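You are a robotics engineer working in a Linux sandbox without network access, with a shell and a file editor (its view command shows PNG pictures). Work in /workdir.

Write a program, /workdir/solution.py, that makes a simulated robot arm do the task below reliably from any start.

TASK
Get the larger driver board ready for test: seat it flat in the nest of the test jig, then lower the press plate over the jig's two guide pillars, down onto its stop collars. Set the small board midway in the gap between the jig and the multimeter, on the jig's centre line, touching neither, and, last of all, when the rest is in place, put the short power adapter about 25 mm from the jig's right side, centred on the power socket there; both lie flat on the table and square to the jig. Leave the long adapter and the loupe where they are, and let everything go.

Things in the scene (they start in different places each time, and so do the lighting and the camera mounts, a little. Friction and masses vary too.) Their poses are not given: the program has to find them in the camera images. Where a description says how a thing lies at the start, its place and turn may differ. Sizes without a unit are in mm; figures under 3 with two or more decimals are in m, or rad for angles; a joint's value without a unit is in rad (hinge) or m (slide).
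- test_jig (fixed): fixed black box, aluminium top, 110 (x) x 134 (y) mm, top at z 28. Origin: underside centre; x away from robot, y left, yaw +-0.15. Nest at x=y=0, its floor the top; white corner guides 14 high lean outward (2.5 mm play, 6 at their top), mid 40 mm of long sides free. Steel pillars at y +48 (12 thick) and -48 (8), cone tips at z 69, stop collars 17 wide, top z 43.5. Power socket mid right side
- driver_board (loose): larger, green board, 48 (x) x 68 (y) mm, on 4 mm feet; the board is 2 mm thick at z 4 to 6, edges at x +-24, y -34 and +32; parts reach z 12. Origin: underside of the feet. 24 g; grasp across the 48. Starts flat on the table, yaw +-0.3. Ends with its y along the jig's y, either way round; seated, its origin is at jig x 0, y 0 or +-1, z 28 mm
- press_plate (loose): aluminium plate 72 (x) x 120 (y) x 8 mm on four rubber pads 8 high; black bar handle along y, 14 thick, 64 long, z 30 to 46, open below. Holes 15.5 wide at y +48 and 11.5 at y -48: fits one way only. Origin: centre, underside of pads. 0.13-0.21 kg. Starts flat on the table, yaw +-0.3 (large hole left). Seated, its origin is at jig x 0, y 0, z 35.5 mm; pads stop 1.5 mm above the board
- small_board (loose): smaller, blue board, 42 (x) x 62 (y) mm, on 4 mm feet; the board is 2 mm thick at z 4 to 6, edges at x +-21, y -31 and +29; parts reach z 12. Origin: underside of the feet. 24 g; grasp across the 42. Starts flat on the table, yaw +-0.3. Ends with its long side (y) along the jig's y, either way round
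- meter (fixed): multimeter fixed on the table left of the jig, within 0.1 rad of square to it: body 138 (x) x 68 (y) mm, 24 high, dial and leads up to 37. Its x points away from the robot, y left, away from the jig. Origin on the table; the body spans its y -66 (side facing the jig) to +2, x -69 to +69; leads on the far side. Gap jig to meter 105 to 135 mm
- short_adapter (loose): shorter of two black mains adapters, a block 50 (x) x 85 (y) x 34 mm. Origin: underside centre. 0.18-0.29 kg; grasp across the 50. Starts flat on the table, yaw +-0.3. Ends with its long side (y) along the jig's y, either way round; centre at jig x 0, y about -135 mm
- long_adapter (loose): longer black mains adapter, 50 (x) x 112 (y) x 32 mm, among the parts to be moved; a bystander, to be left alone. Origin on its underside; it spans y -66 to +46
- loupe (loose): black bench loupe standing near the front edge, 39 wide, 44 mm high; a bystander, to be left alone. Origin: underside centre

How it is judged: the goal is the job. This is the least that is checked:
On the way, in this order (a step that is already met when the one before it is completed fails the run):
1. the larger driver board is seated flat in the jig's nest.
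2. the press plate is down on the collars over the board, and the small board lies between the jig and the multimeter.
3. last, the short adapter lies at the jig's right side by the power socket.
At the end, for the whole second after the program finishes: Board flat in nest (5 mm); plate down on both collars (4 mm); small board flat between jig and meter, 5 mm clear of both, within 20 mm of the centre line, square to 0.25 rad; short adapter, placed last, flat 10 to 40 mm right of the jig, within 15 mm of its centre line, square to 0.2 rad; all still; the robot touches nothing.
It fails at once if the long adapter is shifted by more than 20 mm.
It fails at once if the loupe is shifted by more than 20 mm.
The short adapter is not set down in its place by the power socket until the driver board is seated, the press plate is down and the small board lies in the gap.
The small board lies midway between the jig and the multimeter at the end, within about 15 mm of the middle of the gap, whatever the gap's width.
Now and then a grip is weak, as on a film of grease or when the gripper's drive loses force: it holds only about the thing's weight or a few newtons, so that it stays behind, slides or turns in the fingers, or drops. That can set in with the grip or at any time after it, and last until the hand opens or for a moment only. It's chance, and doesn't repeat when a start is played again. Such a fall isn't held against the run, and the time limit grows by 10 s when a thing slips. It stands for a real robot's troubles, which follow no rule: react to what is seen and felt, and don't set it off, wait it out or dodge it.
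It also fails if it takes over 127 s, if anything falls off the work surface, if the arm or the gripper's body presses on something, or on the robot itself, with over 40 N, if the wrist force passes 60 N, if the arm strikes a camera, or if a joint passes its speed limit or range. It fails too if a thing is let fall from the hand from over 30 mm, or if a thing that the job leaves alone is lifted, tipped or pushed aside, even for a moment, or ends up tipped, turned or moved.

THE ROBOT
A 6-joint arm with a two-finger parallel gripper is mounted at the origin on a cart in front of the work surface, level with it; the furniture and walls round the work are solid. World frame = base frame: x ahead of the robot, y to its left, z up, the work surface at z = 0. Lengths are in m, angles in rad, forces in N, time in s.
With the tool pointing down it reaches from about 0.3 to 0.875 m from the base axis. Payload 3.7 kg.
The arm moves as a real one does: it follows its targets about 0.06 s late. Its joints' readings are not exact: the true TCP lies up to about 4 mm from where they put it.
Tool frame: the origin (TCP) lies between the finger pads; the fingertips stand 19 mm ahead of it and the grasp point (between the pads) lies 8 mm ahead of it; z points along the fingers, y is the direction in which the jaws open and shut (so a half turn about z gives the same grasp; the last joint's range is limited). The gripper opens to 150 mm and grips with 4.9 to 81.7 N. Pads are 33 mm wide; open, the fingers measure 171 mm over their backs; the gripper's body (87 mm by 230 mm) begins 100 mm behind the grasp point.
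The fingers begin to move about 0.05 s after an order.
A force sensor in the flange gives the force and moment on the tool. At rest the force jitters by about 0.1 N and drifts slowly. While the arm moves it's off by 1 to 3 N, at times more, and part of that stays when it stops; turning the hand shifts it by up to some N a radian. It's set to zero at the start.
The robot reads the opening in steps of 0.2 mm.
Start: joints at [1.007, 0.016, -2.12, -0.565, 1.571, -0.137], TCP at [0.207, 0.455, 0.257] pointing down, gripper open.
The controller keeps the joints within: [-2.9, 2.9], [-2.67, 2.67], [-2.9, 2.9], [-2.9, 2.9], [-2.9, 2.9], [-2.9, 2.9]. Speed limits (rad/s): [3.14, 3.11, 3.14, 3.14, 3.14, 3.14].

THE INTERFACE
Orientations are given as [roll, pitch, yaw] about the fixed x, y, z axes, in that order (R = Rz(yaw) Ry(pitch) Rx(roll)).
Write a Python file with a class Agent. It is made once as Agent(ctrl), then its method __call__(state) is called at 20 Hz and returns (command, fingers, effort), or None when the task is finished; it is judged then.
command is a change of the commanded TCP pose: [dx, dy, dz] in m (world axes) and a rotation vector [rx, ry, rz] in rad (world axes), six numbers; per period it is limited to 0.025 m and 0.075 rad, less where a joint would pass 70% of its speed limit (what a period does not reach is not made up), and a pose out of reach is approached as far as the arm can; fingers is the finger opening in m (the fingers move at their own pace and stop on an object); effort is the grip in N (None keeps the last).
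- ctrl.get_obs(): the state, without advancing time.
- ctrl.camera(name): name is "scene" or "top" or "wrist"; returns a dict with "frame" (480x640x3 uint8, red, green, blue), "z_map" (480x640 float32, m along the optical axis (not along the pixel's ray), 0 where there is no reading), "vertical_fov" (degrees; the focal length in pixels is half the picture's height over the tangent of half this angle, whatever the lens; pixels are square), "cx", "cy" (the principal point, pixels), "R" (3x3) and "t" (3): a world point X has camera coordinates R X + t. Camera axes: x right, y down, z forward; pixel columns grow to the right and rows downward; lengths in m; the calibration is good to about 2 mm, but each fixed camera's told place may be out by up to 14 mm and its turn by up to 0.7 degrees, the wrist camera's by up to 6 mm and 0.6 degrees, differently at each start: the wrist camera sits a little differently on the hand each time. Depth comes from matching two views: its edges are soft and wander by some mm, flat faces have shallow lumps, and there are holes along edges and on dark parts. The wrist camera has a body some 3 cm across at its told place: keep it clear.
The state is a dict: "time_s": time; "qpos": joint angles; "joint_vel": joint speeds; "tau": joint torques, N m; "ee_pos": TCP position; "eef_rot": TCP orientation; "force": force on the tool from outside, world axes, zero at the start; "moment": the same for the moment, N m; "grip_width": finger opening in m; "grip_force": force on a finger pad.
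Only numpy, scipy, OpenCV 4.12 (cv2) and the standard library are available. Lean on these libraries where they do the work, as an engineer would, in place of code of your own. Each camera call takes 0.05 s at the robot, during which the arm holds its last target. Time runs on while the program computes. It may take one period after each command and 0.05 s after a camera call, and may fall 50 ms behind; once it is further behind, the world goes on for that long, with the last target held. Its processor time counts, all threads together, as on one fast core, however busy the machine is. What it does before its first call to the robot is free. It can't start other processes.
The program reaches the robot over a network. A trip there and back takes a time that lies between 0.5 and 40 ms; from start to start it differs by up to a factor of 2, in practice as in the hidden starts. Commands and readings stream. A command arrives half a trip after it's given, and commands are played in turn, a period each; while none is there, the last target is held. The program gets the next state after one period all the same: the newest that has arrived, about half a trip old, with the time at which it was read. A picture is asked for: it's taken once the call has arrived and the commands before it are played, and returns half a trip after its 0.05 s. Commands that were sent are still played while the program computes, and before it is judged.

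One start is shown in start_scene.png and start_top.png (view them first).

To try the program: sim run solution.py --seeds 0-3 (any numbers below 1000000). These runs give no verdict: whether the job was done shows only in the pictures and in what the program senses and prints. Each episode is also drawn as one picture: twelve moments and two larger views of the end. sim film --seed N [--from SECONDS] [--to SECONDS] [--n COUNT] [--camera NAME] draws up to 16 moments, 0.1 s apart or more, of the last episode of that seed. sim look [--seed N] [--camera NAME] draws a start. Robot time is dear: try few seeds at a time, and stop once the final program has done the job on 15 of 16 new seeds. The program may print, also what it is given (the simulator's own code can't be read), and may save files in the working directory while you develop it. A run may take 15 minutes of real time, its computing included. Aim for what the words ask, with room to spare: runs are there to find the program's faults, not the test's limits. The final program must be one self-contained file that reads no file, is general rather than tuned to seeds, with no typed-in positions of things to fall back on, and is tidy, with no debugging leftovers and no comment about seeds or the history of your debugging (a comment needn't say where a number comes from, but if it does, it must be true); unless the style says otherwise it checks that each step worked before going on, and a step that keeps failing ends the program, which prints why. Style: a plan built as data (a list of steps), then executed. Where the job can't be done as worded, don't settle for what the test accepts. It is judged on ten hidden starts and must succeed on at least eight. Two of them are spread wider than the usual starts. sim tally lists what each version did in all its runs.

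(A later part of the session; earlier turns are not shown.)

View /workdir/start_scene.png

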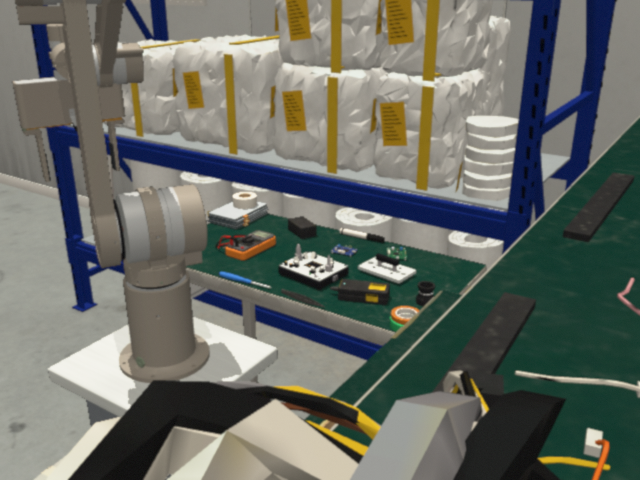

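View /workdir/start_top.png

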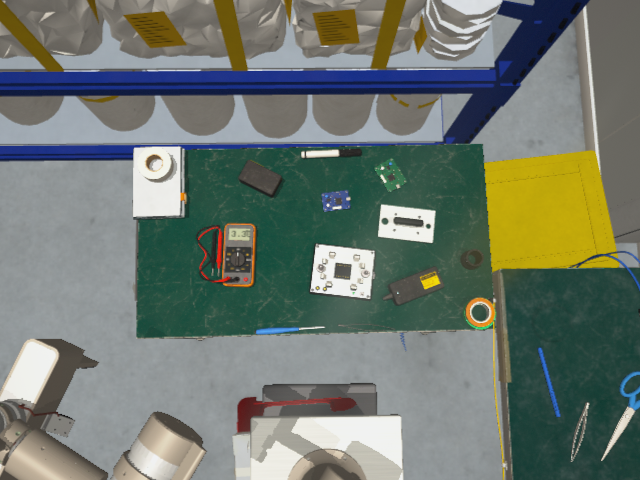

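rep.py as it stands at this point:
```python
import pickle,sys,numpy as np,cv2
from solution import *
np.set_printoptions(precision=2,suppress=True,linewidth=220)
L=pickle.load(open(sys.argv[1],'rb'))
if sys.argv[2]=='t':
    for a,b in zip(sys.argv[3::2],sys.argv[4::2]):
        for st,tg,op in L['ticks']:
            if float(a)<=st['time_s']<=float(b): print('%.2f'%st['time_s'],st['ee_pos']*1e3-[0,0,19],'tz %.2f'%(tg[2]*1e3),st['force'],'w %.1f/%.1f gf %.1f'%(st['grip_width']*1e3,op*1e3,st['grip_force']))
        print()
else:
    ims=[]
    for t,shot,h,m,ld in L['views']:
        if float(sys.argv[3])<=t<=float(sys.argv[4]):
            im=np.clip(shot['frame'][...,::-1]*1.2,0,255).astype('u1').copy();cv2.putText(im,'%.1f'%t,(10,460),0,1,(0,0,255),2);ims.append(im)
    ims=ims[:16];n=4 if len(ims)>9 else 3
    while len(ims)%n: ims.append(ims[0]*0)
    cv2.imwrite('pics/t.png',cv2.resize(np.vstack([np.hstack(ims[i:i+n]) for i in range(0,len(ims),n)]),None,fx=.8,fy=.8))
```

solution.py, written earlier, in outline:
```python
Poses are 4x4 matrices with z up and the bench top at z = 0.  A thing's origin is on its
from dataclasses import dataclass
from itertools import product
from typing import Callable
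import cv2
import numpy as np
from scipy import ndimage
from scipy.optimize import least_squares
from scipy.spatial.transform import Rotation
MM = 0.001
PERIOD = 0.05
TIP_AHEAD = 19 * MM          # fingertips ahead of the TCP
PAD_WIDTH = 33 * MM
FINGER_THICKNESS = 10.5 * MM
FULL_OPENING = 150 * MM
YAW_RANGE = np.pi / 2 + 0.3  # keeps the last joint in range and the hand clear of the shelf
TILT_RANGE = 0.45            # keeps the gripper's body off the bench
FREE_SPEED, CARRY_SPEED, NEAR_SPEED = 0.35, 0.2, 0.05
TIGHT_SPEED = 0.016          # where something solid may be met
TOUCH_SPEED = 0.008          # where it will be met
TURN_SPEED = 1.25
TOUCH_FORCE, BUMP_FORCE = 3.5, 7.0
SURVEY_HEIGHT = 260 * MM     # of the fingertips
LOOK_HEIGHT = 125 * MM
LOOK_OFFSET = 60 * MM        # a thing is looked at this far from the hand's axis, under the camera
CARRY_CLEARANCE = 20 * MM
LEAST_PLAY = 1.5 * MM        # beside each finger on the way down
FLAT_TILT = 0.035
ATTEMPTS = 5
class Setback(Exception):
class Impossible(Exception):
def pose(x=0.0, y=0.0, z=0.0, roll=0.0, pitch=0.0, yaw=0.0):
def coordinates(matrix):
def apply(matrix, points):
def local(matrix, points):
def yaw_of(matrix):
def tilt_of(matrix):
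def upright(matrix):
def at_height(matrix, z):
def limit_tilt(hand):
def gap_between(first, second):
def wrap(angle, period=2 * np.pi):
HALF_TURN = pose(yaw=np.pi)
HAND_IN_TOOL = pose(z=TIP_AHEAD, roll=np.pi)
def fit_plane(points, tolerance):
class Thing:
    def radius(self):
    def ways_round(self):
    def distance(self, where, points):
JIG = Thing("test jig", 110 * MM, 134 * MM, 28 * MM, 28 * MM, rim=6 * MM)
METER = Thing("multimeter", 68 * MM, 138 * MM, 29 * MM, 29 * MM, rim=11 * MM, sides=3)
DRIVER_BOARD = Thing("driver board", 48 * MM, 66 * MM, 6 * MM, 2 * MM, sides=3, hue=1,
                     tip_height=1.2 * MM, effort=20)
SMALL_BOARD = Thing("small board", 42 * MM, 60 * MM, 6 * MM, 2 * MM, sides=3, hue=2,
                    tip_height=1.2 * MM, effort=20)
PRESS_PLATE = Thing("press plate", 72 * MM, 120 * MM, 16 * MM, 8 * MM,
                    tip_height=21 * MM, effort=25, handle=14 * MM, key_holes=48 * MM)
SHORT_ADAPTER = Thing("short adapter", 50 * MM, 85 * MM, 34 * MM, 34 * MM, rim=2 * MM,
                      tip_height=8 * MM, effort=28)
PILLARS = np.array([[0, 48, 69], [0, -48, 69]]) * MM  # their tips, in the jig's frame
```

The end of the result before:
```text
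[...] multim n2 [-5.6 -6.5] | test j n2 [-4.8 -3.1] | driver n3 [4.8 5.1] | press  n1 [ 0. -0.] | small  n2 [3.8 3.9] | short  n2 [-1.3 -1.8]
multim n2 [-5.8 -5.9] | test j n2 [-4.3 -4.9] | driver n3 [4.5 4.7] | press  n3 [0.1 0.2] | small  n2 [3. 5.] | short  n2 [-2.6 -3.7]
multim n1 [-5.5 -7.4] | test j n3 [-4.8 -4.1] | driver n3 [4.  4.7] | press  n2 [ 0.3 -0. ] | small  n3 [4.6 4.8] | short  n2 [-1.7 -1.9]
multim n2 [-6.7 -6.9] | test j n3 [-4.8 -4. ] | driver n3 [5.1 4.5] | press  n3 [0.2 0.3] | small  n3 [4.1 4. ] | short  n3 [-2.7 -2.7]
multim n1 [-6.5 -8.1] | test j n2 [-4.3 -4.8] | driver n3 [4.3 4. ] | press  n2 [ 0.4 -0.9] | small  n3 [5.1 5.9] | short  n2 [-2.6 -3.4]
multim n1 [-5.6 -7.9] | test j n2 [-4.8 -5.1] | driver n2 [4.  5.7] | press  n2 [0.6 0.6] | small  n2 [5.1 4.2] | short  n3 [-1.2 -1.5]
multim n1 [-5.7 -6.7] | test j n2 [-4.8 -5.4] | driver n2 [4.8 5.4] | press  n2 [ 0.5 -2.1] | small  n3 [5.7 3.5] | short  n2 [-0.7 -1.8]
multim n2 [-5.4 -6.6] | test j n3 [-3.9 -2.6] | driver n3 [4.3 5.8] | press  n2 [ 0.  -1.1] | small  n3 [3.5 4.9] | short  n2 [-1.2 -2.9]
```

```bash
cd /workdir; mv data/r*.pkl data/old/; (cat solution.py tail.py inject.py; echo "DROPS={'driver board':(.04,.08),'press plate':(.055,.11)}") > dev.py; sim run dev.py --seeds 71,4,5 | grep -v -E "picked|  load"
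(cat solution.py tail.py inject.py; echo "DROPS={'small board':(.05,.15),'short adapter':(.04,.14)}") > dev.py; sim run dev.py --seeds 6,18 | grep -v -E "picked|  load"
```

```text
seed 71: ran (49.88 s, 0.72 s of it while the program computed)
  peaks (forces smoothed over 0.04 s; joint_speed as a share of its limit): {'wrist_N': 15.53, 'joint_speed': 0.47}
  printed:
       5.6 s  survey the bench: done
      10.7 s  calibrate the wrist camera on the jig: done
      10.7 s  find the things: done
      13.1   inspect driver board [568.94 235.64  -0.26   0.     0.    95.99] in jig [124.1   82.96  -0.26   0.     0.    93.78] [1.  1.  0.8 1. ]
      19.1   INJECT drop driver board at 73 mm, z 66
      19.5 s  seat the driver board: it slipped in the fingers
      26.6 s  seat the driver board: the driver board is not to be seen on the bench
      33.8 s  seat the driver board: the driver board is not to be seen on the bench
      41.0 s  seat the driver board: the driver board is not to be seen on the bench
      48.2 s  seat the driver board: the driver board is not to be seen on the bench
      48.6 s  stopped, 'seat the driver board' failed 5 times: the driver board is not to be seen on the bench
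    data/r23143551.pkl
seed 4: ran (51.53 s, 0.63 s of it while the program computed)
  peaks (forces smoothed over 0.04 s; joint_speed as a share of its limit): {'wrist_N': 14.59, 'joint_speed': 0.5}
  printed:
       5.7 s  survey the bench: done
      10.5 s  calibrate the wrist camera on the jig: done
      10.5 s  find the things: done
      12.7   inspect driver board [ 621.66 -179.43   -0.12    0.      0.     68.22] in jig [ 176.19 -194.1    -0.12    0.      0.     75.21] [1.   0.97 1.   0.83]
      19.2   INJECT drop driver board at 70 mm, z 65
      19.6 s  seat the driver board: it slipped in the fingers
      28.6 s  seat the driver board: the driver board is not to be seen on the bench
      35.7 s  seat the driver board: the driver board is not to be seen on the bench
      42.8 s  seat the driver board: the driver board is not to be seen on the bench
      49.9 s  seat the driver board: the driver board is not to be seen on the bench
      50.2 s  stopped, 'seat the driver board' failed 5 times: the driver board is not to be seen on the bench
    data/r23149649.pkl
seed 5: ran (51.66 s, 0.84 s of it while the program computed)
  peaks (forces smoothed over 0.04 s; joint_speed as a share of its limit): {'wrist_N': 18.72, 'joint_speed': 0.4}
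  printed:
       5.6 s  survey the bench: done
      10.2 s  calibrate the wrist camera on the jig: done
      10.2 s  find the things: done
      13.6   inspect driver board [574.51 110.66  -0.17   0.     0.   158.57] in jig [118.23 167.1   -0.17   0.     0.   162.88] [1.   1.   0.83 1.  ]
      18.0 s  seat the driver board: the grip has gone weak
      18.9   lowered -0.6
      19.0   FORCE JUMP [-15.6    1.14  16.82]
      21.4   inspect driver board [575.77 110.94  -0.3    0.     0.   158.99] in jig [119.47 167.47  -0.3    0.     0.   163.31] [1.  1.  0.8 1. ]
      27.5   INJECT drop driver board at 72 mm, z 88
      27.8 s  seat the driver board: it slipped in the fingers
      29.8   inspect driver board [459.92 -42.16  35.56 -10.92  -5.46 144.58] in jig [ 15.46   6.1   35.56 -10.92  -5.46 148.89] [1.   0.9  0.77 1.  ]
      35.5 s  seat the driver board: the fingers closed to 0 mm
      38.0   inspect driver board [460.36 -42.15  35.51 -11.43  -4.76 144.47] in jig [ 15.89   6.15  35.51 -11.43  -4.76 148.78] [1.   0.87 0.77 1.  ]
      42.7 s  seat the driver board: the fingers met something on the way down
      44.5   inspect driver board [460.42 -42.06  35.43 -11.44  -4.79 144.77] in jig [ 15.95   6.23  35.43 -11.44  -4.79 149.08] [1.   0.87 0.73 1.  ]
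      49.3 s  seat the driver board: the fingers met something on the way down
      50.4 s  stopped, 'seat the driver board' failed 5 times: the fingers met something on the way down
    data/r23146367.pkl
seed 4 drawn, picture: /workdir/pics/film_19_4.png
seed 5 drawn, picture: /workdir/pics/film_19_5.png
seed 71 drawn, picture: /workdir/pics/film_19_71.png
3 run
seed 6: ran (118.62 s, 1.17 s of it while the program computed)
  peaks (forces smoothed over 0.04 s; joint_speed as a share of its limit): {'wrist_N': 19.91, 'joint_speed': 0.47}
  printed:
       5.7 s  survey the bench: done
      10.7 s  calibrate the wrist camera on the jig: done
      10.7 s  find the things: done
      13.0   inspect driver board [651.64 -15.06  -0.21   0.     0.    86.1 ] in jig [ 210.79 -123.18   -0.21    0.      0.     88.56] [1.   1.   1.   0.83]
      23.9   lowered -0.1
      26.2   inspect driver board [446.76 116.97  27.85   0.     0.    -2.58] in jig [ 0.44 -0.05 27.85  0.    0.   -0.12] [0.7  0.93 0.57 0.6 ]
      26.2 s  seat the driver board: done
      27.4   inspect press plate [ 661.02  206.93    0.14    0.      0.   -162.92] in jig [ 210.64   99.02    0.14    0.      0.   -160.46] [1. 1. 1. 1.]
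      38.6   lowered 0.3
      40.9   inspect press plate [446.88 117.65  35.74   0.     0.    -2.36] in jig [ 0.53  0.64 35.74  0.    0.    0.09] [1. 1. 1. 1.]
      40.9 s  lower the press plate: done
      42.6   inspect small board [ 456.52 -283.84   -0.16    0.      0.    143.13] in jig [  27.36 -400.07   -0.16    0.      0.    145.58] [1.  1.  1.  0.8]
      47.0 s  set the small board in the gap: the grip has gone weak
      47.9   lowered -0.7
      48.0   FORCE JUMP [-12.12   8.91  16.89]
      50.5   inspect small board [ 456.82 -284.38   -0.1     0.      0.    143.38] in jig [  27.68 -400.59   -0.1     0.      0.    145.83] [1.  1.  1.  0.8]
      54.3   FORCE JUMP [-9.58  6.95 16.79]
      54.8 s  set the small board in the gap: the grip has gone weak
      55.9   lowered 2.0
      58.5   inspect small board [ 457.08 -284.09   -0.14    0.      0.    143.53] in jig [  27.93 -400.29   -0.14    0.      0.    145.99] [1.  1.  1.  0.8]
      62.3   FORCE JUMP [-10.85   6.94  17.19]
      62.8 s  set the small board in the gap: the grip has gone weak
      63.7   lowered -0.7
      63.8   FORCE JUMP [-11.77   7.78  16.18]
      66.3   inspect small board [ 457.4  -284.61   -0.15    0.      0.    143.73] in jig [  28.28 -400.8    -0.15    0.      0.    146.19] [1.  1.  1.  0.8]
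      74.0   INJECT drop small board at 130 mm, z 52
      74.0 s  set the small board in the gap: the grip has gone weak
      78.5   FORCE JUMP [-12.4   -3.87  18.1 ]
      78.6   lowered -0.6
      82.2   inspect small board [539.65 167.02  -0.18   0.     0.   160.08] in jig [ 91.09  53.94  -0.18   0.     0.   162.53] [1.  1.  1.  0.8]
      86.8   FORCE JUMP [-11.99  -4.06  16.38]
      91.6   lowered -0.1
      94.8   inspect small board [451.72 246.46  -0.1    0.     0.   177.19] in jig [ -0.16 129.54  -0.1    0.     0.   179.65] [1.  1.  1.  0.8]
      94.8 s  set the small board in the gap: done
      96.8   inspect short adapter [ 566.45 -214.45    0.11    0.      0.     56.32] in jig [ 134.22 -326.03    0.11    0.      0.     58.78] [1. 1. 1. 1.]
     101.7   INJECT drop short adapter at 123 mm, z 20
     101.8 s  put the short adapter by the socket: the grip has gone weak
     102.8   lowered 20.4
     106.1   inspect small board [451.7  246.41  -0.1    0.     0.   176.82] in jig [ -0.17 129.48  -0.1    0.     0.   179.28] [1.   1.   1.   0.77]
     106.1 s  set the small board in the gap: done
     107.7   inspect short adapter [ 499.08 -114.84    0.09    0.      0.     17.29] in jig [  62.64 -229.39    0.09    0.      0.     19.74] [1. 1. 1. 1.]
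     114.8   lowered 0.2
     117.1   inspect short adapter [441.34 -16.75   0.12   0.     0.    -2.77] in jig [   0.75 -133.88    0.12    0.      0.     -0.31] [1. 1. 1. 1.]
     117.1 s  put the short adapter by the socket: done
     117.1 s  the job is done
    data/r23279480.pkl
seed 18: ran (79.56 s, 1.02 s of it while the program computed)
  peaks (forces smoothed over 0.04 s; joint_speed as a share of its limit): {'wrist_N': 16.45, 'joint_speed': 0.52}
  printed:
       5.6 s  survey the bench: done
      10.4 s  calibrate the wrist camera on the jig: done
      10.4 s  find the things: done
      13.5   inspect driver board [ 479.09 -239.     -0.28    0.      0.    136.79] in jig [  64.49 -265.32   -0.28    0.      0.    144.44] [1.   1.   0.83 1.  ]
      24.8   lowered -0.2
      27.1   inspect driver board [450.5   31.52  27.83   0.     0.   172.38] in jig [   0.13   -1.02   27.83    0.      0.   -180.  ] [0.77 0.87 0.37 1.  ]
      27.1 s  seat the driver board: done
      28.6   inspect press plate [691.09 134.28   0.11   0.     0.   106.35] in jig [224.91 132.86   0.11   0.     0.   114.  ] [1.   1.   1.   0.97]
      38.9   lowered 0.1
      41.2   inspect press plate [450.48  31.98  35.58   0.     0.    -7.77] in jig [ 0.06 -0.56 35.58  0.    0.   -0.12] [1. 1. 1. 1.]
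      41.2 s  lower the press plate: done
      43.7   inspect small board [643.38 224.9   -0.15   0.     0.   125.12] in jig [165.56 216.32  -0.15   0.     0.   132.78] [1.  1.  0.8 1. ]
      49.2   INJECT drop small board at 133 mm, z 19
      49.3 s  set the small board in the gap: the grip has gone weak
      51.6   lowered 4.4
      54.4   inspect small board [582.53 173.49  -0.23   0.     0.   146.24] in jig [112.09 157.26  -0.23   0.     0.   153.89] [1.  1.  0.8 1. ]
      62.7   lowered -0.3
      65.1   inspect small board [468.56 161.02  -0.14   0.     0.   172.26] in jig [  0.8  129.74  -0.14   0.     0.   179.91] [1.   1.   0.77 1.  ]
      65.1 s  set the small board in the gap: done
      67.4   inspect short adapter [ 552.29 -311.47    0.05    0.      0.     48.45] in jig [ 146.68 -327.4     0.05    0.      0.     56.1 ] [1. 1. 1. 1.]
      72.5   INJECT drop short adapter at 81 mm, z 20
      75.9   lowered -0.4
      78.1   inspect short adapter [ 432.56 -100.98   -0.05    0.      0.     -7.18] in jig [  -0.   -134.73   -0.05    0.      0.      0.47] [1. 1. 1. 1.]
      78.1 s  put the short adapter by the socket: done
      78.1 s  the job is done
    data/r23238701.pkl
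seed 6 drawn, picture: /workdir/pics/film_21_6.png
seed 18 drawn, picture: /workdir/pics/film_21_18.png
2 run
```

```bash
cd /workdir; python3 rep.py data/r23279480.pkl t 46.2 47.6 54.2 55.2 62.2 63.1;  python3 rep.py data/r23146367.pkl t 17.3 18.4 34 35.6 42.2 42.8 | cut -c1-110
python3 - <<'E'
import pickle,cv2,numpy as np
ims=[]
for fn,ts in (('r23143551',(20,50)),('r23149649',(20,50)),('r23146367',(29,50))):
    L=pickle.load(open('data/%s.pkl'%fn,'rb'))
    v=[x for x in L['views'] if x[0]>ts[0] and x[2][2,3]<.2][-1]
    ims.append(cv2.resize(np.clip(v[1]['frame'][20:340,140:500,::-1]*1.2,0,255).astype('u1'),None,fx=1.8,fy=1.8))
cv2.imwrite('pics/t.png',np.hstack(ims))
E
sim film --seed 71 --from 19.0 --to 20.5 --n 12 --camera wrist
```

View /workdir/pics/t.png

```text
46.22 [ 456.71 -283.74    4.11] tz 0.74 [ 0.91 -0.52  0.24] w 56.0/56.0 gf 0.0
46.27 [ 456.67 -283.71    3.57] tz 0.34 [ 0.96 -0.73  0.18] w 56.0/56.0 gf 0.0
46.32 [ 456.63 -283.68    3.04] tz -0.06 [ 0.78 -0.58  0.05] w 56.0/56.0 gf 0.0
46.37 [ 456.61 -283.67    2.58] tz -0.46 [ 0.64 -0.47  0.56] w 56.0/56.0 gf 0.0
46.42 [ 456.63 -283.66    2.14] tz -0.86 [-0.1   0.24  2.82] w 56.0/56.0 gf 1.8
46.47 [ 456.69 -283.71    2.06] tz 0.10 [-8.59  6.11 17.09] w 56.0/56.0 gf 8.3
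46.52 [ 456.65 -283.69    2.04] tz 1.72 [-5.67  3.83 13.67] w 56.0/56.0 gf 6.7
46.57 [ 456.61 -283.66    2.18] tz 1.72 [ 1.18 -1.38  1.08] w 56.0/0.0 gf 0.3
46.62 [ 456.26 -283.37    2.38] tz 1.72 [ 0.73 -0.45  0.18] w 56.0/0.0 gf 0.0
46.67 [ 456.25 -283.35    2.72] tz 1.72 [ 0.99 -0.56  0.37] w 52.1/0.0 gf 0.0
46.72 [ 456.23 -283.34    2.79] tz 1.72 [ 0.67 -0.41  0.08] w 45.1/0.0 gf 0.0
46.77 [ 456.2  -283.32    2.76] tz 1.72 [ 0.75 -0.84  0.88] w 41.4/0.0 gf 20.0
46.82 [ 456.18 -283.29    2.77] tz 1.72 [ 1.   -1.07  0.71] w 41.4/0.0 gf 20.0
46.87 [ 456.14 -283.26    2.77] tz 1.91 [ 0.81 -0.79  0.21] w 41.4/0.0 gf 20.0
46.92 [ 456.08 -283.22    2.79] tz 2.71 [ 0.92 -0.52 -0.46] w 41.7/0.0 gf 14.9
46.97 [ 456.03 -283.17    2.96] tz 2.71 [ 0.88 -0.59 -0.67] w 41.9/0.0 gf 2.6
47.02 [ 456.07 -283.21    3.53] tz 2.71 [ 0.84 -0.85 -0.47] w 41.9/0.0 gf 0.9
47.07 [ 456.34 -283.43    4.19] tz 2.71 [ 0.92 -0.39 -0.09] w 41.9/0.0 gf 0.8
47.12 [ 456.51 -283.58    4.48] tz 2.71 [ 0.93 -0.71 -0.57] w 41.9/0.0 gf 0.8
47.17 [ 456.55 -283.6     4.5 ] tz 2.71 [ 0.63 -0.78 -0.81] w 41.9/0.0 gf 0.8
47.22 [ 456.55 -283.6     4.51] tz 2.71 [ 0.84 -0.54 -0.59] w 41.9/0.0 gf 0.8
47.27 [ 456.55 -283.6     4.51] tz 2.70 [ 1.03 -0.47 -0.81] w 41.9/0.0 gf 0.8
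47.32 [ 456.53 -283.59    4.48] tz 2.63 [ 0.68 -0.81 -0.77] w 41.9/0.0 gf 0.8
47.37 [ 456.54 -283.59    4.48] tz 2.48 [ 0.99 -0.59 -0.48] w 41.9/0.0 gf 0.8
47.42 [ 456.55 -283.6     4.49] tz 2.23 [ 0.74 -0.67 -0.53] w 41.9/0.0 gf 0.8
47.47 [ 456.56 -283.6     4.5 ] tz 1.90 [ 0.76 -0.46 -0.62] w 41.9/0.0 gf 0.8
47.52 [ 456.57 -283.61    4.48] tz 1.52 [ 0.55 -0.59 -0.37] w 41.9/0.0 gf 0.8
47.57 [ 456.55 -283.61    4.25] tz 1.12 [ 0.65 -0.53 -0.36] w 41.9/0.0 gf 0.8

54.23 [ 456.94 -284.19    2.23] tz -0.40 [0.71 0.05 0.36] w 56.0/56.0 gf 0.0
54.27 [ 457.   -284.25    2.06] tz 0.56 [-8.87  6.99 17.15] w 56.0/56.0 gf 8.4
54.33 [ 456.99 -284.23    2.06] tz 1.74 [-5.55  3.77 13.36] w 56.0/56.0 gf 6.5
54.38 [ 456.93 -284.18    2.18] tz 1.74 [ 1.03 -0.71  0.84] w 56.0/0.0 gf 0.2
54.42 [ 456.62 -283.91    2.43] tz 1.74 [ 0.82 -0.12  0.12] w 56.0/0.0 gf 0.0
54.48 [ 456.62 -283.92    2.81] tz 1.74 [ 0.73 -0.53  0.78] w 52.1/0.0 gf 0.0
54.52 [ 456.6  -283.91    2.88] tz 1.74 [ 0.56 -0.2   0.26] w 45.1/0.0 gf 0.0
54.58 [ 456.56 -283.88    2.84] tz 1.74 [ 0.81 -0.44  0.85] w 41.4/0.0 gf 20.0
54.62 [ 456.54 -283.84    2.85] tz 1.74 [ 0.78 -0.58  0.69] w 41.4/0.0 gf 20.0
54.67 [ 456.52 -283.84    2.88] tz 1.92 [ 0.41 -0.49  0.5 ] w 41.4/0.0 gf 20.0
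54.73 [ 456.45 -283.79    2.89] tz 2.73 [ 0.69 -0.69 -0.23] w 41.4/0.0 gf 20.0
54.77 [ 456.37 -283.71    3.02] tz 4.61 [ 0.81 -0.56 -0.1 ] w 41.4/0.0 gf 20.0
54.83 [ 456.23 -283.61    3.61] tz 4.61 [ 0.79 -0.84 -0.75] w 41.9/0.0 gf 4.6
54.88 [ 456.3  -283.66    5.05] tz 4.61 [ 0.11 -0.03  0.12] w 41.9/0.0 gf 1.9
54.92 [ 456.83 -284.09    6.5 ] tz 4.61 [ 0.7  -0.55  0.38] w 41.2/0.0 gf 20.0
54.98 [ 457.09 -284.3     6.95] tz 4.61 [ 0.84 -0.8  -0.06] w 41.2/0.0 gf 20.0
55.02 [ 457.09 -284.31    6.95] tz 4.61 [ 0.77 -0.46 -0.36] w 41.2/0.0 gf 20.0
55.08 [ 457.1  -284.32    6.94] tz 4.61 [ 1.06 -0.52 -0.03] w 41.2/0.0 gf 20.0
55.12 [ 457.1  -284.31    6.95] tz 4.58 [ 0.75 -0.67  0.  ] w 41.2/0.0 gf 20.0
55.17 [ 457.06 -284.28    6.91] tz 4.48 [ 0.78 -0.75 -0.31] w 41.2/0.0 gf 20.0

62.24 [ 457.23 -283.86    2.69] tz -0.04 [ 1.17 -0.18 -0.1 ] w 56.0/56.0 gf 0.0
62.29 [ 457.2  -283.85    2.2 ] tz -0.44 [ 1.32 -0.12  0.09] w 56.0/56.0 gf 0.1
62.34 [ 457.26 -283.9     2.05] tz 0.52 [-9.53  6.81 17.27] w 56.0/56.0 gf 8.5
62.39 [ 457.24 -283.89    2.05] tz 1.73 [-5.41  3.79 13.5 ] w 56.0/56.0 gf 6.6
62.44 [ 457.19 -283.83    2.17] tz 1.73 [ 1.3  -0.96  0.6 ] w 56.0/0.0 gf 0.3
62.49 [ 456.86 -283.56    2.41] tz 1.73 [ 0.85 -0.61  0.13] w 56.0/0.0 gf 0.0
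62.54 [ 456.85 -283.54    2.75] tz 1.73 [0.97 0.02 0.63] w 52.1/0.0 gf 0.0
62.59 [ 456.83 -283.55    2.83] tz 1.73 [ 1.14 -0.21  0.08] w 45.1/0.0 gf 0.0
62.64 [ 456.81 -283.54    2.81] tz 1.73 [ 1.16 -0.28  0.92] w 41.4/0.0 gf 20.0
62.69 [ 456.79 -283.48    2.8 ] tz 1.73 [ 1.04 -0.23  0.44] w 41.4/0.0 gf 20.0
62.74 [ 456.74 -283.46    2.81] tz 1.91 [ 1.21 -0.33  0.21] w 41.4/0.0 gf 20.0
62.79 [ 456.69 -283.43    2.85] tz 2.72 [ 0.86 -0.22 -0.09] w 41.7/0.0 gf 14.9
62.84 [ 456.62 -283.35    2.98] tz 2.72 [ 0.89 -0.32 -0.32] w 41.9/0.0 gf 2.6
62.89 [ 456.64 -283.37    3.55] tz 2.72 [ 1.17 -0.34  0.06] w 41.9/0.0 gf 0.7
62.94 [ 456.91 -283.6     4.21] tz 2.72 [ 0.71 -0.29  0.02] w 41.9/0.0 gf 0.5
62.99 [ 457.07 -283.74    4.48] tz 2.72 [ 1.09 -0.    0.04] w 41.9/0.0 gf 0.5
63.04 [ 457.12 -283.77    4.52] tz 2.72 [ 0.87  0.07 -0.39] w 41.9/0.0 gf 0.5
63.09 [ 457.13 -283.78    4.53] tz 2.72 [ 0.86  0.02 -0.15] w 41.9/0.0 gf 0.5

17.32 [574.95 110.9    3.14] tz 2.23 [-0.18 -0.16  0.6 ] w 62.1/62.0 gf 0.0
17.37 [574.94 110.89   2.7 ] tz 1.83 [-0.14 -0.16  0.66] w 62.1/62.0 gf 0.0
17.42 [574.93 110.89   2.3 ] tz 1.43 [-0.68 -0.19  1.91] w 62.1/62.0 gf 1.1
17.47 [575.01 110.9    2.2 ] tz 2.39 [-11.38  -1.4   15.06] w 61.8/62.0 gf 7.6
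17.52 [574.99 110.88   2.19] tz 1.40 [-7.47 -1.53 12.84] w 61.8/62.0 gf 6.4
17.57 [574.93 110.91   2.3 ] tz 1.40 [-0.32 -0.8   0.62] w 61.8/0.0 gf 0.4
17.62 [574.6  110.9    2.54] tz 1.40 [-0.47 -0.14 -0.02] w 62.1/0.0 gf 0.0
17.67 [574.56 110.9    2.83] tz 1.40 [-0.22 -0.12  0.08] w 58.2/0.0 gf 0.0
17.72 [574.51 110.9    2.88] tz 1.40 [ 0.08 -0.16 -0.2 ] w 51.0/0.0 gf 0.0
17.77 [574.47 110.9    2.86] tz 1.40 [ 0.26 -0.06  0.08] w 47.5/0.0 gf 20.0
17.82 [574.42 110.89   2.87] tz 1.40 [ 0.06 -0.25 -0.11] w 47.5/0.0 gf 20.0
17.87 [574.35 110.91   2.87] tz 1.59 [-0.06 -0.14 -0.84] w 47.5/0.0 gf 20.0
17.92 [574.35 110.89   2.95] tz 2.39 [ 0.25 -0.4  -0.51] w 47.5/0.0 gf 20.0
17.97 [574.29 110.89   3.16] tz 2.39 [ 0.06 -0.13 -1.09] w 48.0/0.0 gf 6.4
18.02 [574.27 110.88   3.72] tz 2.39 [ 0.44 -0.24 -0.27] w 48.0/0.0 gf 3.8
18.07 [574.46 110.89   4.29] tz 2.39 [ 0.4  -0.65 -0.31] w 48.0/0.0 gf 3.5
18.12 [574.64 110.91   4.58] tz 2.39 [ 0.07 -0.72 -0.47] w 48.0/0.0 gf 3.5
18.17 [574.69 110.93   4.62] tz 2.39 [-0.19 -0.84 -0.68] w 48.0/0.0 gf 3.5
18.22 [574.74 110.92   4.63] tz 2.39 [-0.34 -0.85 -0.63] w 48.0/0.0 gf 3.5
18.27 [574.74 110.91   4.64] tz 2.38 [-0.08 -0.65 -0.68] w 48.0/0.0 gf 3.5
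18.32 [574.75 110.91   4.63] tz 2.31 [-0.16 -0.59 -0.45] w 48.0/0.0 gf 3.5
18.37 [574.78 110.92   4.65] tz 2.16 [-0.32 -0.61 -0.22] w 48.0/0.0 gf 3.5

34.02 [463.37 -43.68  56.03] tz 52.88 [ 0.67 -1.84  2.25] w 62.1/62.0 gf 0.0
34.08 [463.41 -43.52  55.26] tz 52.10 [ 0.65 -1.33  1.32] w 62.1/62.0 gf 0.0
34.12 [463.43 -43.34  54.47] tz 51.32 [ 0.94 -1.33  1.15] w 62.1/62.0 gf 0.0
34.17 [463.46 -43.16  53.69] tz 50.54 [ 0.83 -1.62  1.32] w 62.1/62.0 gf 0.0
34.23 [463.49 -42.99  52.91] tz 49.76 [ 0.8  -1.66  1.55] w 62.1/62.0 gf 0.0
34.27 [463.53 -42.82  52.14] tz 48.98 [ 0.88 -1.34  0.89] w 62.1/62.0 gf 0.0
34.33 [463.54 -42.66  51.34] tz 48.19 [ 0.66 -1.57  1.2 ] w 62.1/62.0 gf 0.0
34.38 [463.57 -42.5   50.57] tz 47.41 [ 0.44 -1.69  0.98] w 62.1/62.0 gf 0.0
34.42 [463.61 -42.32  49.8 ] tz 46.63 [ 0.34 -1.74  0.38] w 62.1/62.0 gf 0.0
34.48 [463.63 -42.14  49.  ] tz 45.85 [ 0.65 -2.1   0.82] w 62.1/62.0 gf 0.0
34.52 [463.67 -42.01  48.23] tz 45.07 [ 0.21 -2.4   1.54] w 62.1/62.0 gf 0.3
34.58 [463.73 -41.91  47.5 ] tz 44.29 [-0.22 -3.15  2.23] w 62.1/62.0 gf 0.9
34.62 [463.79 -41.86  46.77] tz 43.51 [-1.08 -4.1   3.97] w 62.1/62.0 gf 1.4
34.67 [463.85 -41.82  46.04] tz 42.74 [-1.36 -4.48  3.73] w 62.1/62.0 gf 1.7
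34.73 [463.89 -41.77  45.29] tz 42.02 [-1.94 -5.04  5.03] w 62.1/62.0 gf 2.1
34.77 [463.91 -41.71  44.53] tz 41.43 [-2.45 -6.12  5.91] w 62.1/62.0 gf 2.5
34.83 [463.92 -41.64  43.82] tz 43.31 [-2.41 -7.19  6.78] w 62.1/62.0 gf 2.9
34.88 [463.85 -41.59  43.34] tz 43.31 [-0.51 -6.85  4.42] w 62.1/0.0 gf 2.4
34.92 [463.48 -41.47  43.63] tz 43.31 [ 1.43 -5.7  -0.68] w 62.1/0.0 gf 1.4
34.98 [463.04 -41.13  43.82] tz 43.31 [-3.02 -1.99  0.98] w 58.2/0.0 gf 1.5
35.02 [462.89 -40.94  43.87] tz 43.31 [-1.97 -2.47  0.39] w 51.0/0.0 gf 0.9
35.08 [463.11 -40.62  44.06] tz 43.31 [ 0.42 -1.62  0.44] w 42.7/0.0 gf 0.0
35.12 [463.21 -40.6   44.21] tz 43.31 [ 0.79 -2.24  1.75] w 34.3/0.0 gf 0.4
35.17 [463.29 -40.63  44.32] tz 43.31 [ 0.63 -1.59  0.72] w 25.4/0.0 gf 0.0
35.23 [463.4  -40.66  44.47] tz 43.31 [ 0.48 -1.76  0.35] w 16.5/0.0 gf 0.0
35.27 [463.52 -40.72  44.6 ] tz 43.31 [ 0.57 -1.87  0.42] w 7.8/0.0 gf 0.0
35.33 [463.63 -40.76  44.71] tz 43.31 [ 0.74 -1.91  0.37] w 2.6/0.0 gf 0.0
35.38 [463.74 -40.78  44.82] tz 43.31 [ 0.29 -1.63  0.34] w 0.9/0.0 gf 0.0
35.42 [463.81 -40.83  44.9 ] tz 43.31 [ 0.62 -1.64  0.59] w 0.4/0.0 gf 0.0
35.48 [463.86 -40.83  44.95] tz 43.31 [ 0.8  -1.83  0.4 ] w 0.4/0.0 gf 0.0
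35.52 [463.9  -40.86  45.  ] tz 43.31 [ 0.65 -1.74  0.44] w 0.4/0.0 gf 0.0
35.58 [463.93 -40.87  45.03] tz 43.31 [ 0.11 -1.88  0.63] w 0.4/0.0 gf 0.0

42.24 [463.46 -42.74  52.81] tz 49.72 [ 0.38 -1.85  0.64] w 62.1/62.0 gf 0.0
42.29 [463.51 -42.56  52.04] tz 48.94 [-0.09 -1.93  0.7 ] w 62.1/62.0 gf 0.0
42.34 [463.56 -42.4   51.26] tz 48.16 [ 0.13 -1.77  0.75] w 62.1/62.0 gf 0.0
42.39 [463.59 -42.27  50.48] tz 47.38 [ 0.17 -2.6   1.52] w 62.1/62.0 gf 0.4
42.44 [463.67 -42.17  49.74] tz 46.60 [-1.09 -3.61  2.47] w 62.1/62.0 gf 1.0
42.49 [463.76 -42.13  49.04] tz 45.82 [-1.82 -4.34  3.32] w 62.1/62.0 gf 1.4
42.54 [463.81 -42.1   48.29] tz 45.03 [-2.1  -4.61  4.43] w 62.1/62.0 gf 1.8
42.59 [463.87 -42.06  47.54] tz 44.25 [-2.64 -5.18  5.22] w 62.1/62.0 gf 2.2
42.64 [463.91 -42.01  46.78] tz 46.13 [-2.99 -6.46  6.52] w 62.1/62.0 gf 2.6
42.69 [463.82 -41.93  46.16] tz 46.13 [-1.07 -6.34  4.01] w 62.1/62.0 gf 2.2
42.74 [463.46 -41.8   46.39] tz 46.13 [ 0.64 -4.96  0.09] w 62.1/62.0 gf 1.4
42.79 [463.18 -41.65  46.73] tz 46.13 [-0.08 -3.99 -0.81] w 62.1/62.0 gf 1.1

picture: /workdir/pics/part_0_71.png
```

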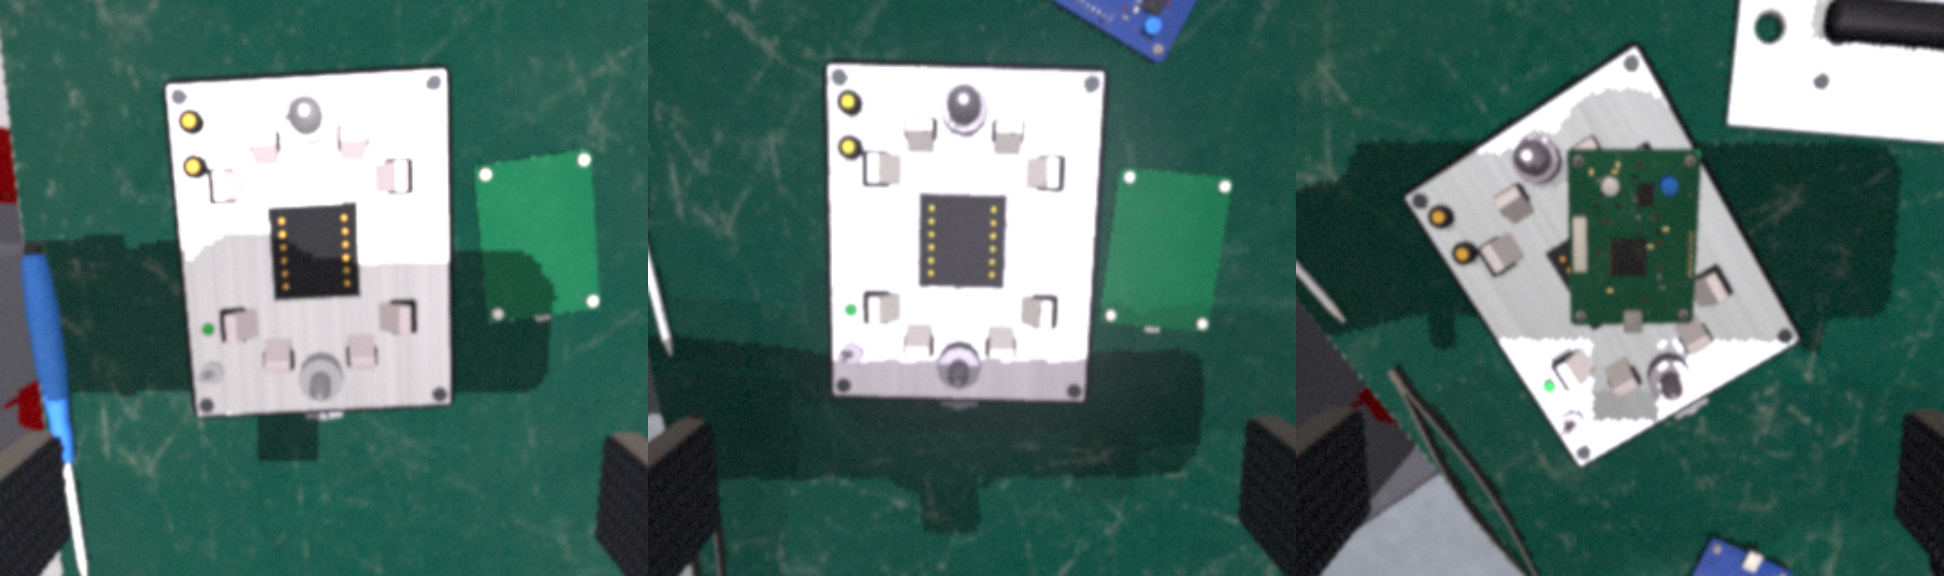

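```bash
cd /workdir; cat > off6.py <<'E'
import pickle,cv2,numpy as np,glob
from solution import *
np.set_printoptions(precision=2,suppress=True,linewidth=200)
def last(fn,t0):
    L=pickle.load(open('data/%s.pkl'%fn,'rb'))
    t,s,h,m,_=[x for x in L['views'] if x[0]>t0 and x[2][2,3]<.2][-1];return View(s,h,m)
ims=[]
for fn in ('r23143551','r23149649'):
    v=last(fn,20);print(list(v.candidates(DRIVER_BOARD)))
    ims.append(cv2.resize(cv2.applyColorMap(np.clip((v.height[20:340,140:500]+.003)/.03*255,0,255).astype('u1'),cv2.COLORMAP_TURBO),(600,600)))
v=last('r23146367',29);w=find(DRIVER_BOARD,[v]);g=possible_grasps(DRIVER_BOARD)[0]
P=local(w@g.hand,v.tops())*1e3;P=P[(abs(P[:,:2])<60).all(1)]
im=np.zeros((600,600,3),'u1');col=cv2.applyColorMap(np.clip((P[:,2]+10)/30*255,0,255).astype('u1')[None],cv2.COLORMAP_TURBO)[0]
for p,c in zip(P,col):cv2.circle(im,(int(300-p[1]*5),int(300-p[0]*5)),2,c.tolist(),-1)
for s in(1,-1):cv2.rectangle(im,(300+s*155,218),(300+s*208,382),(255,255,255))
cv2.imwrite('pics/t.png',np.hstack(ims+[im]))
for g in possible_grasps(DRIVER_BOARD):print(g.lengthwise,g.shift,g.play(w,v.tops())*1e3)
E
python3 off6.py
```

View /workdir/pics/t.png

```text
[]
[]
False 0.0 [-3.99 -0.99]
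False -0.004 [-3.99 -0.99]
False 0.004 [-3.99 -0.99]
False -0.008 [7.   6.89]
False 0.008 [-3.99 -0.99]
False -0.012 [ 1.83 -1.17]
False 0.012 [-3.99 -0.99]
False -0.016 [ 1.82 -1.18]
False 0.016 [-3.99 -0.99]
False -0.02 [ 1.82 -1.18]
False 0.02 [-3.99 -0.99]
True 0.0 [-3.88 -0.88]
True -0.004 [-3.96 -0.96]
True 0.004 [-3.88 -0.88]
True -0.008 [-4. -1.]
True 0.008 [-3.88 -0.88]
True -0.012 [-4. -1.]
True 0.012 [-3.88 -0.88]
True -0.016 [-4. -1.]
True 0.016 [-3.88 -0.88]
True -0.02 [-4. -1.]
True 0.02 [-0.97 -3.97]
```

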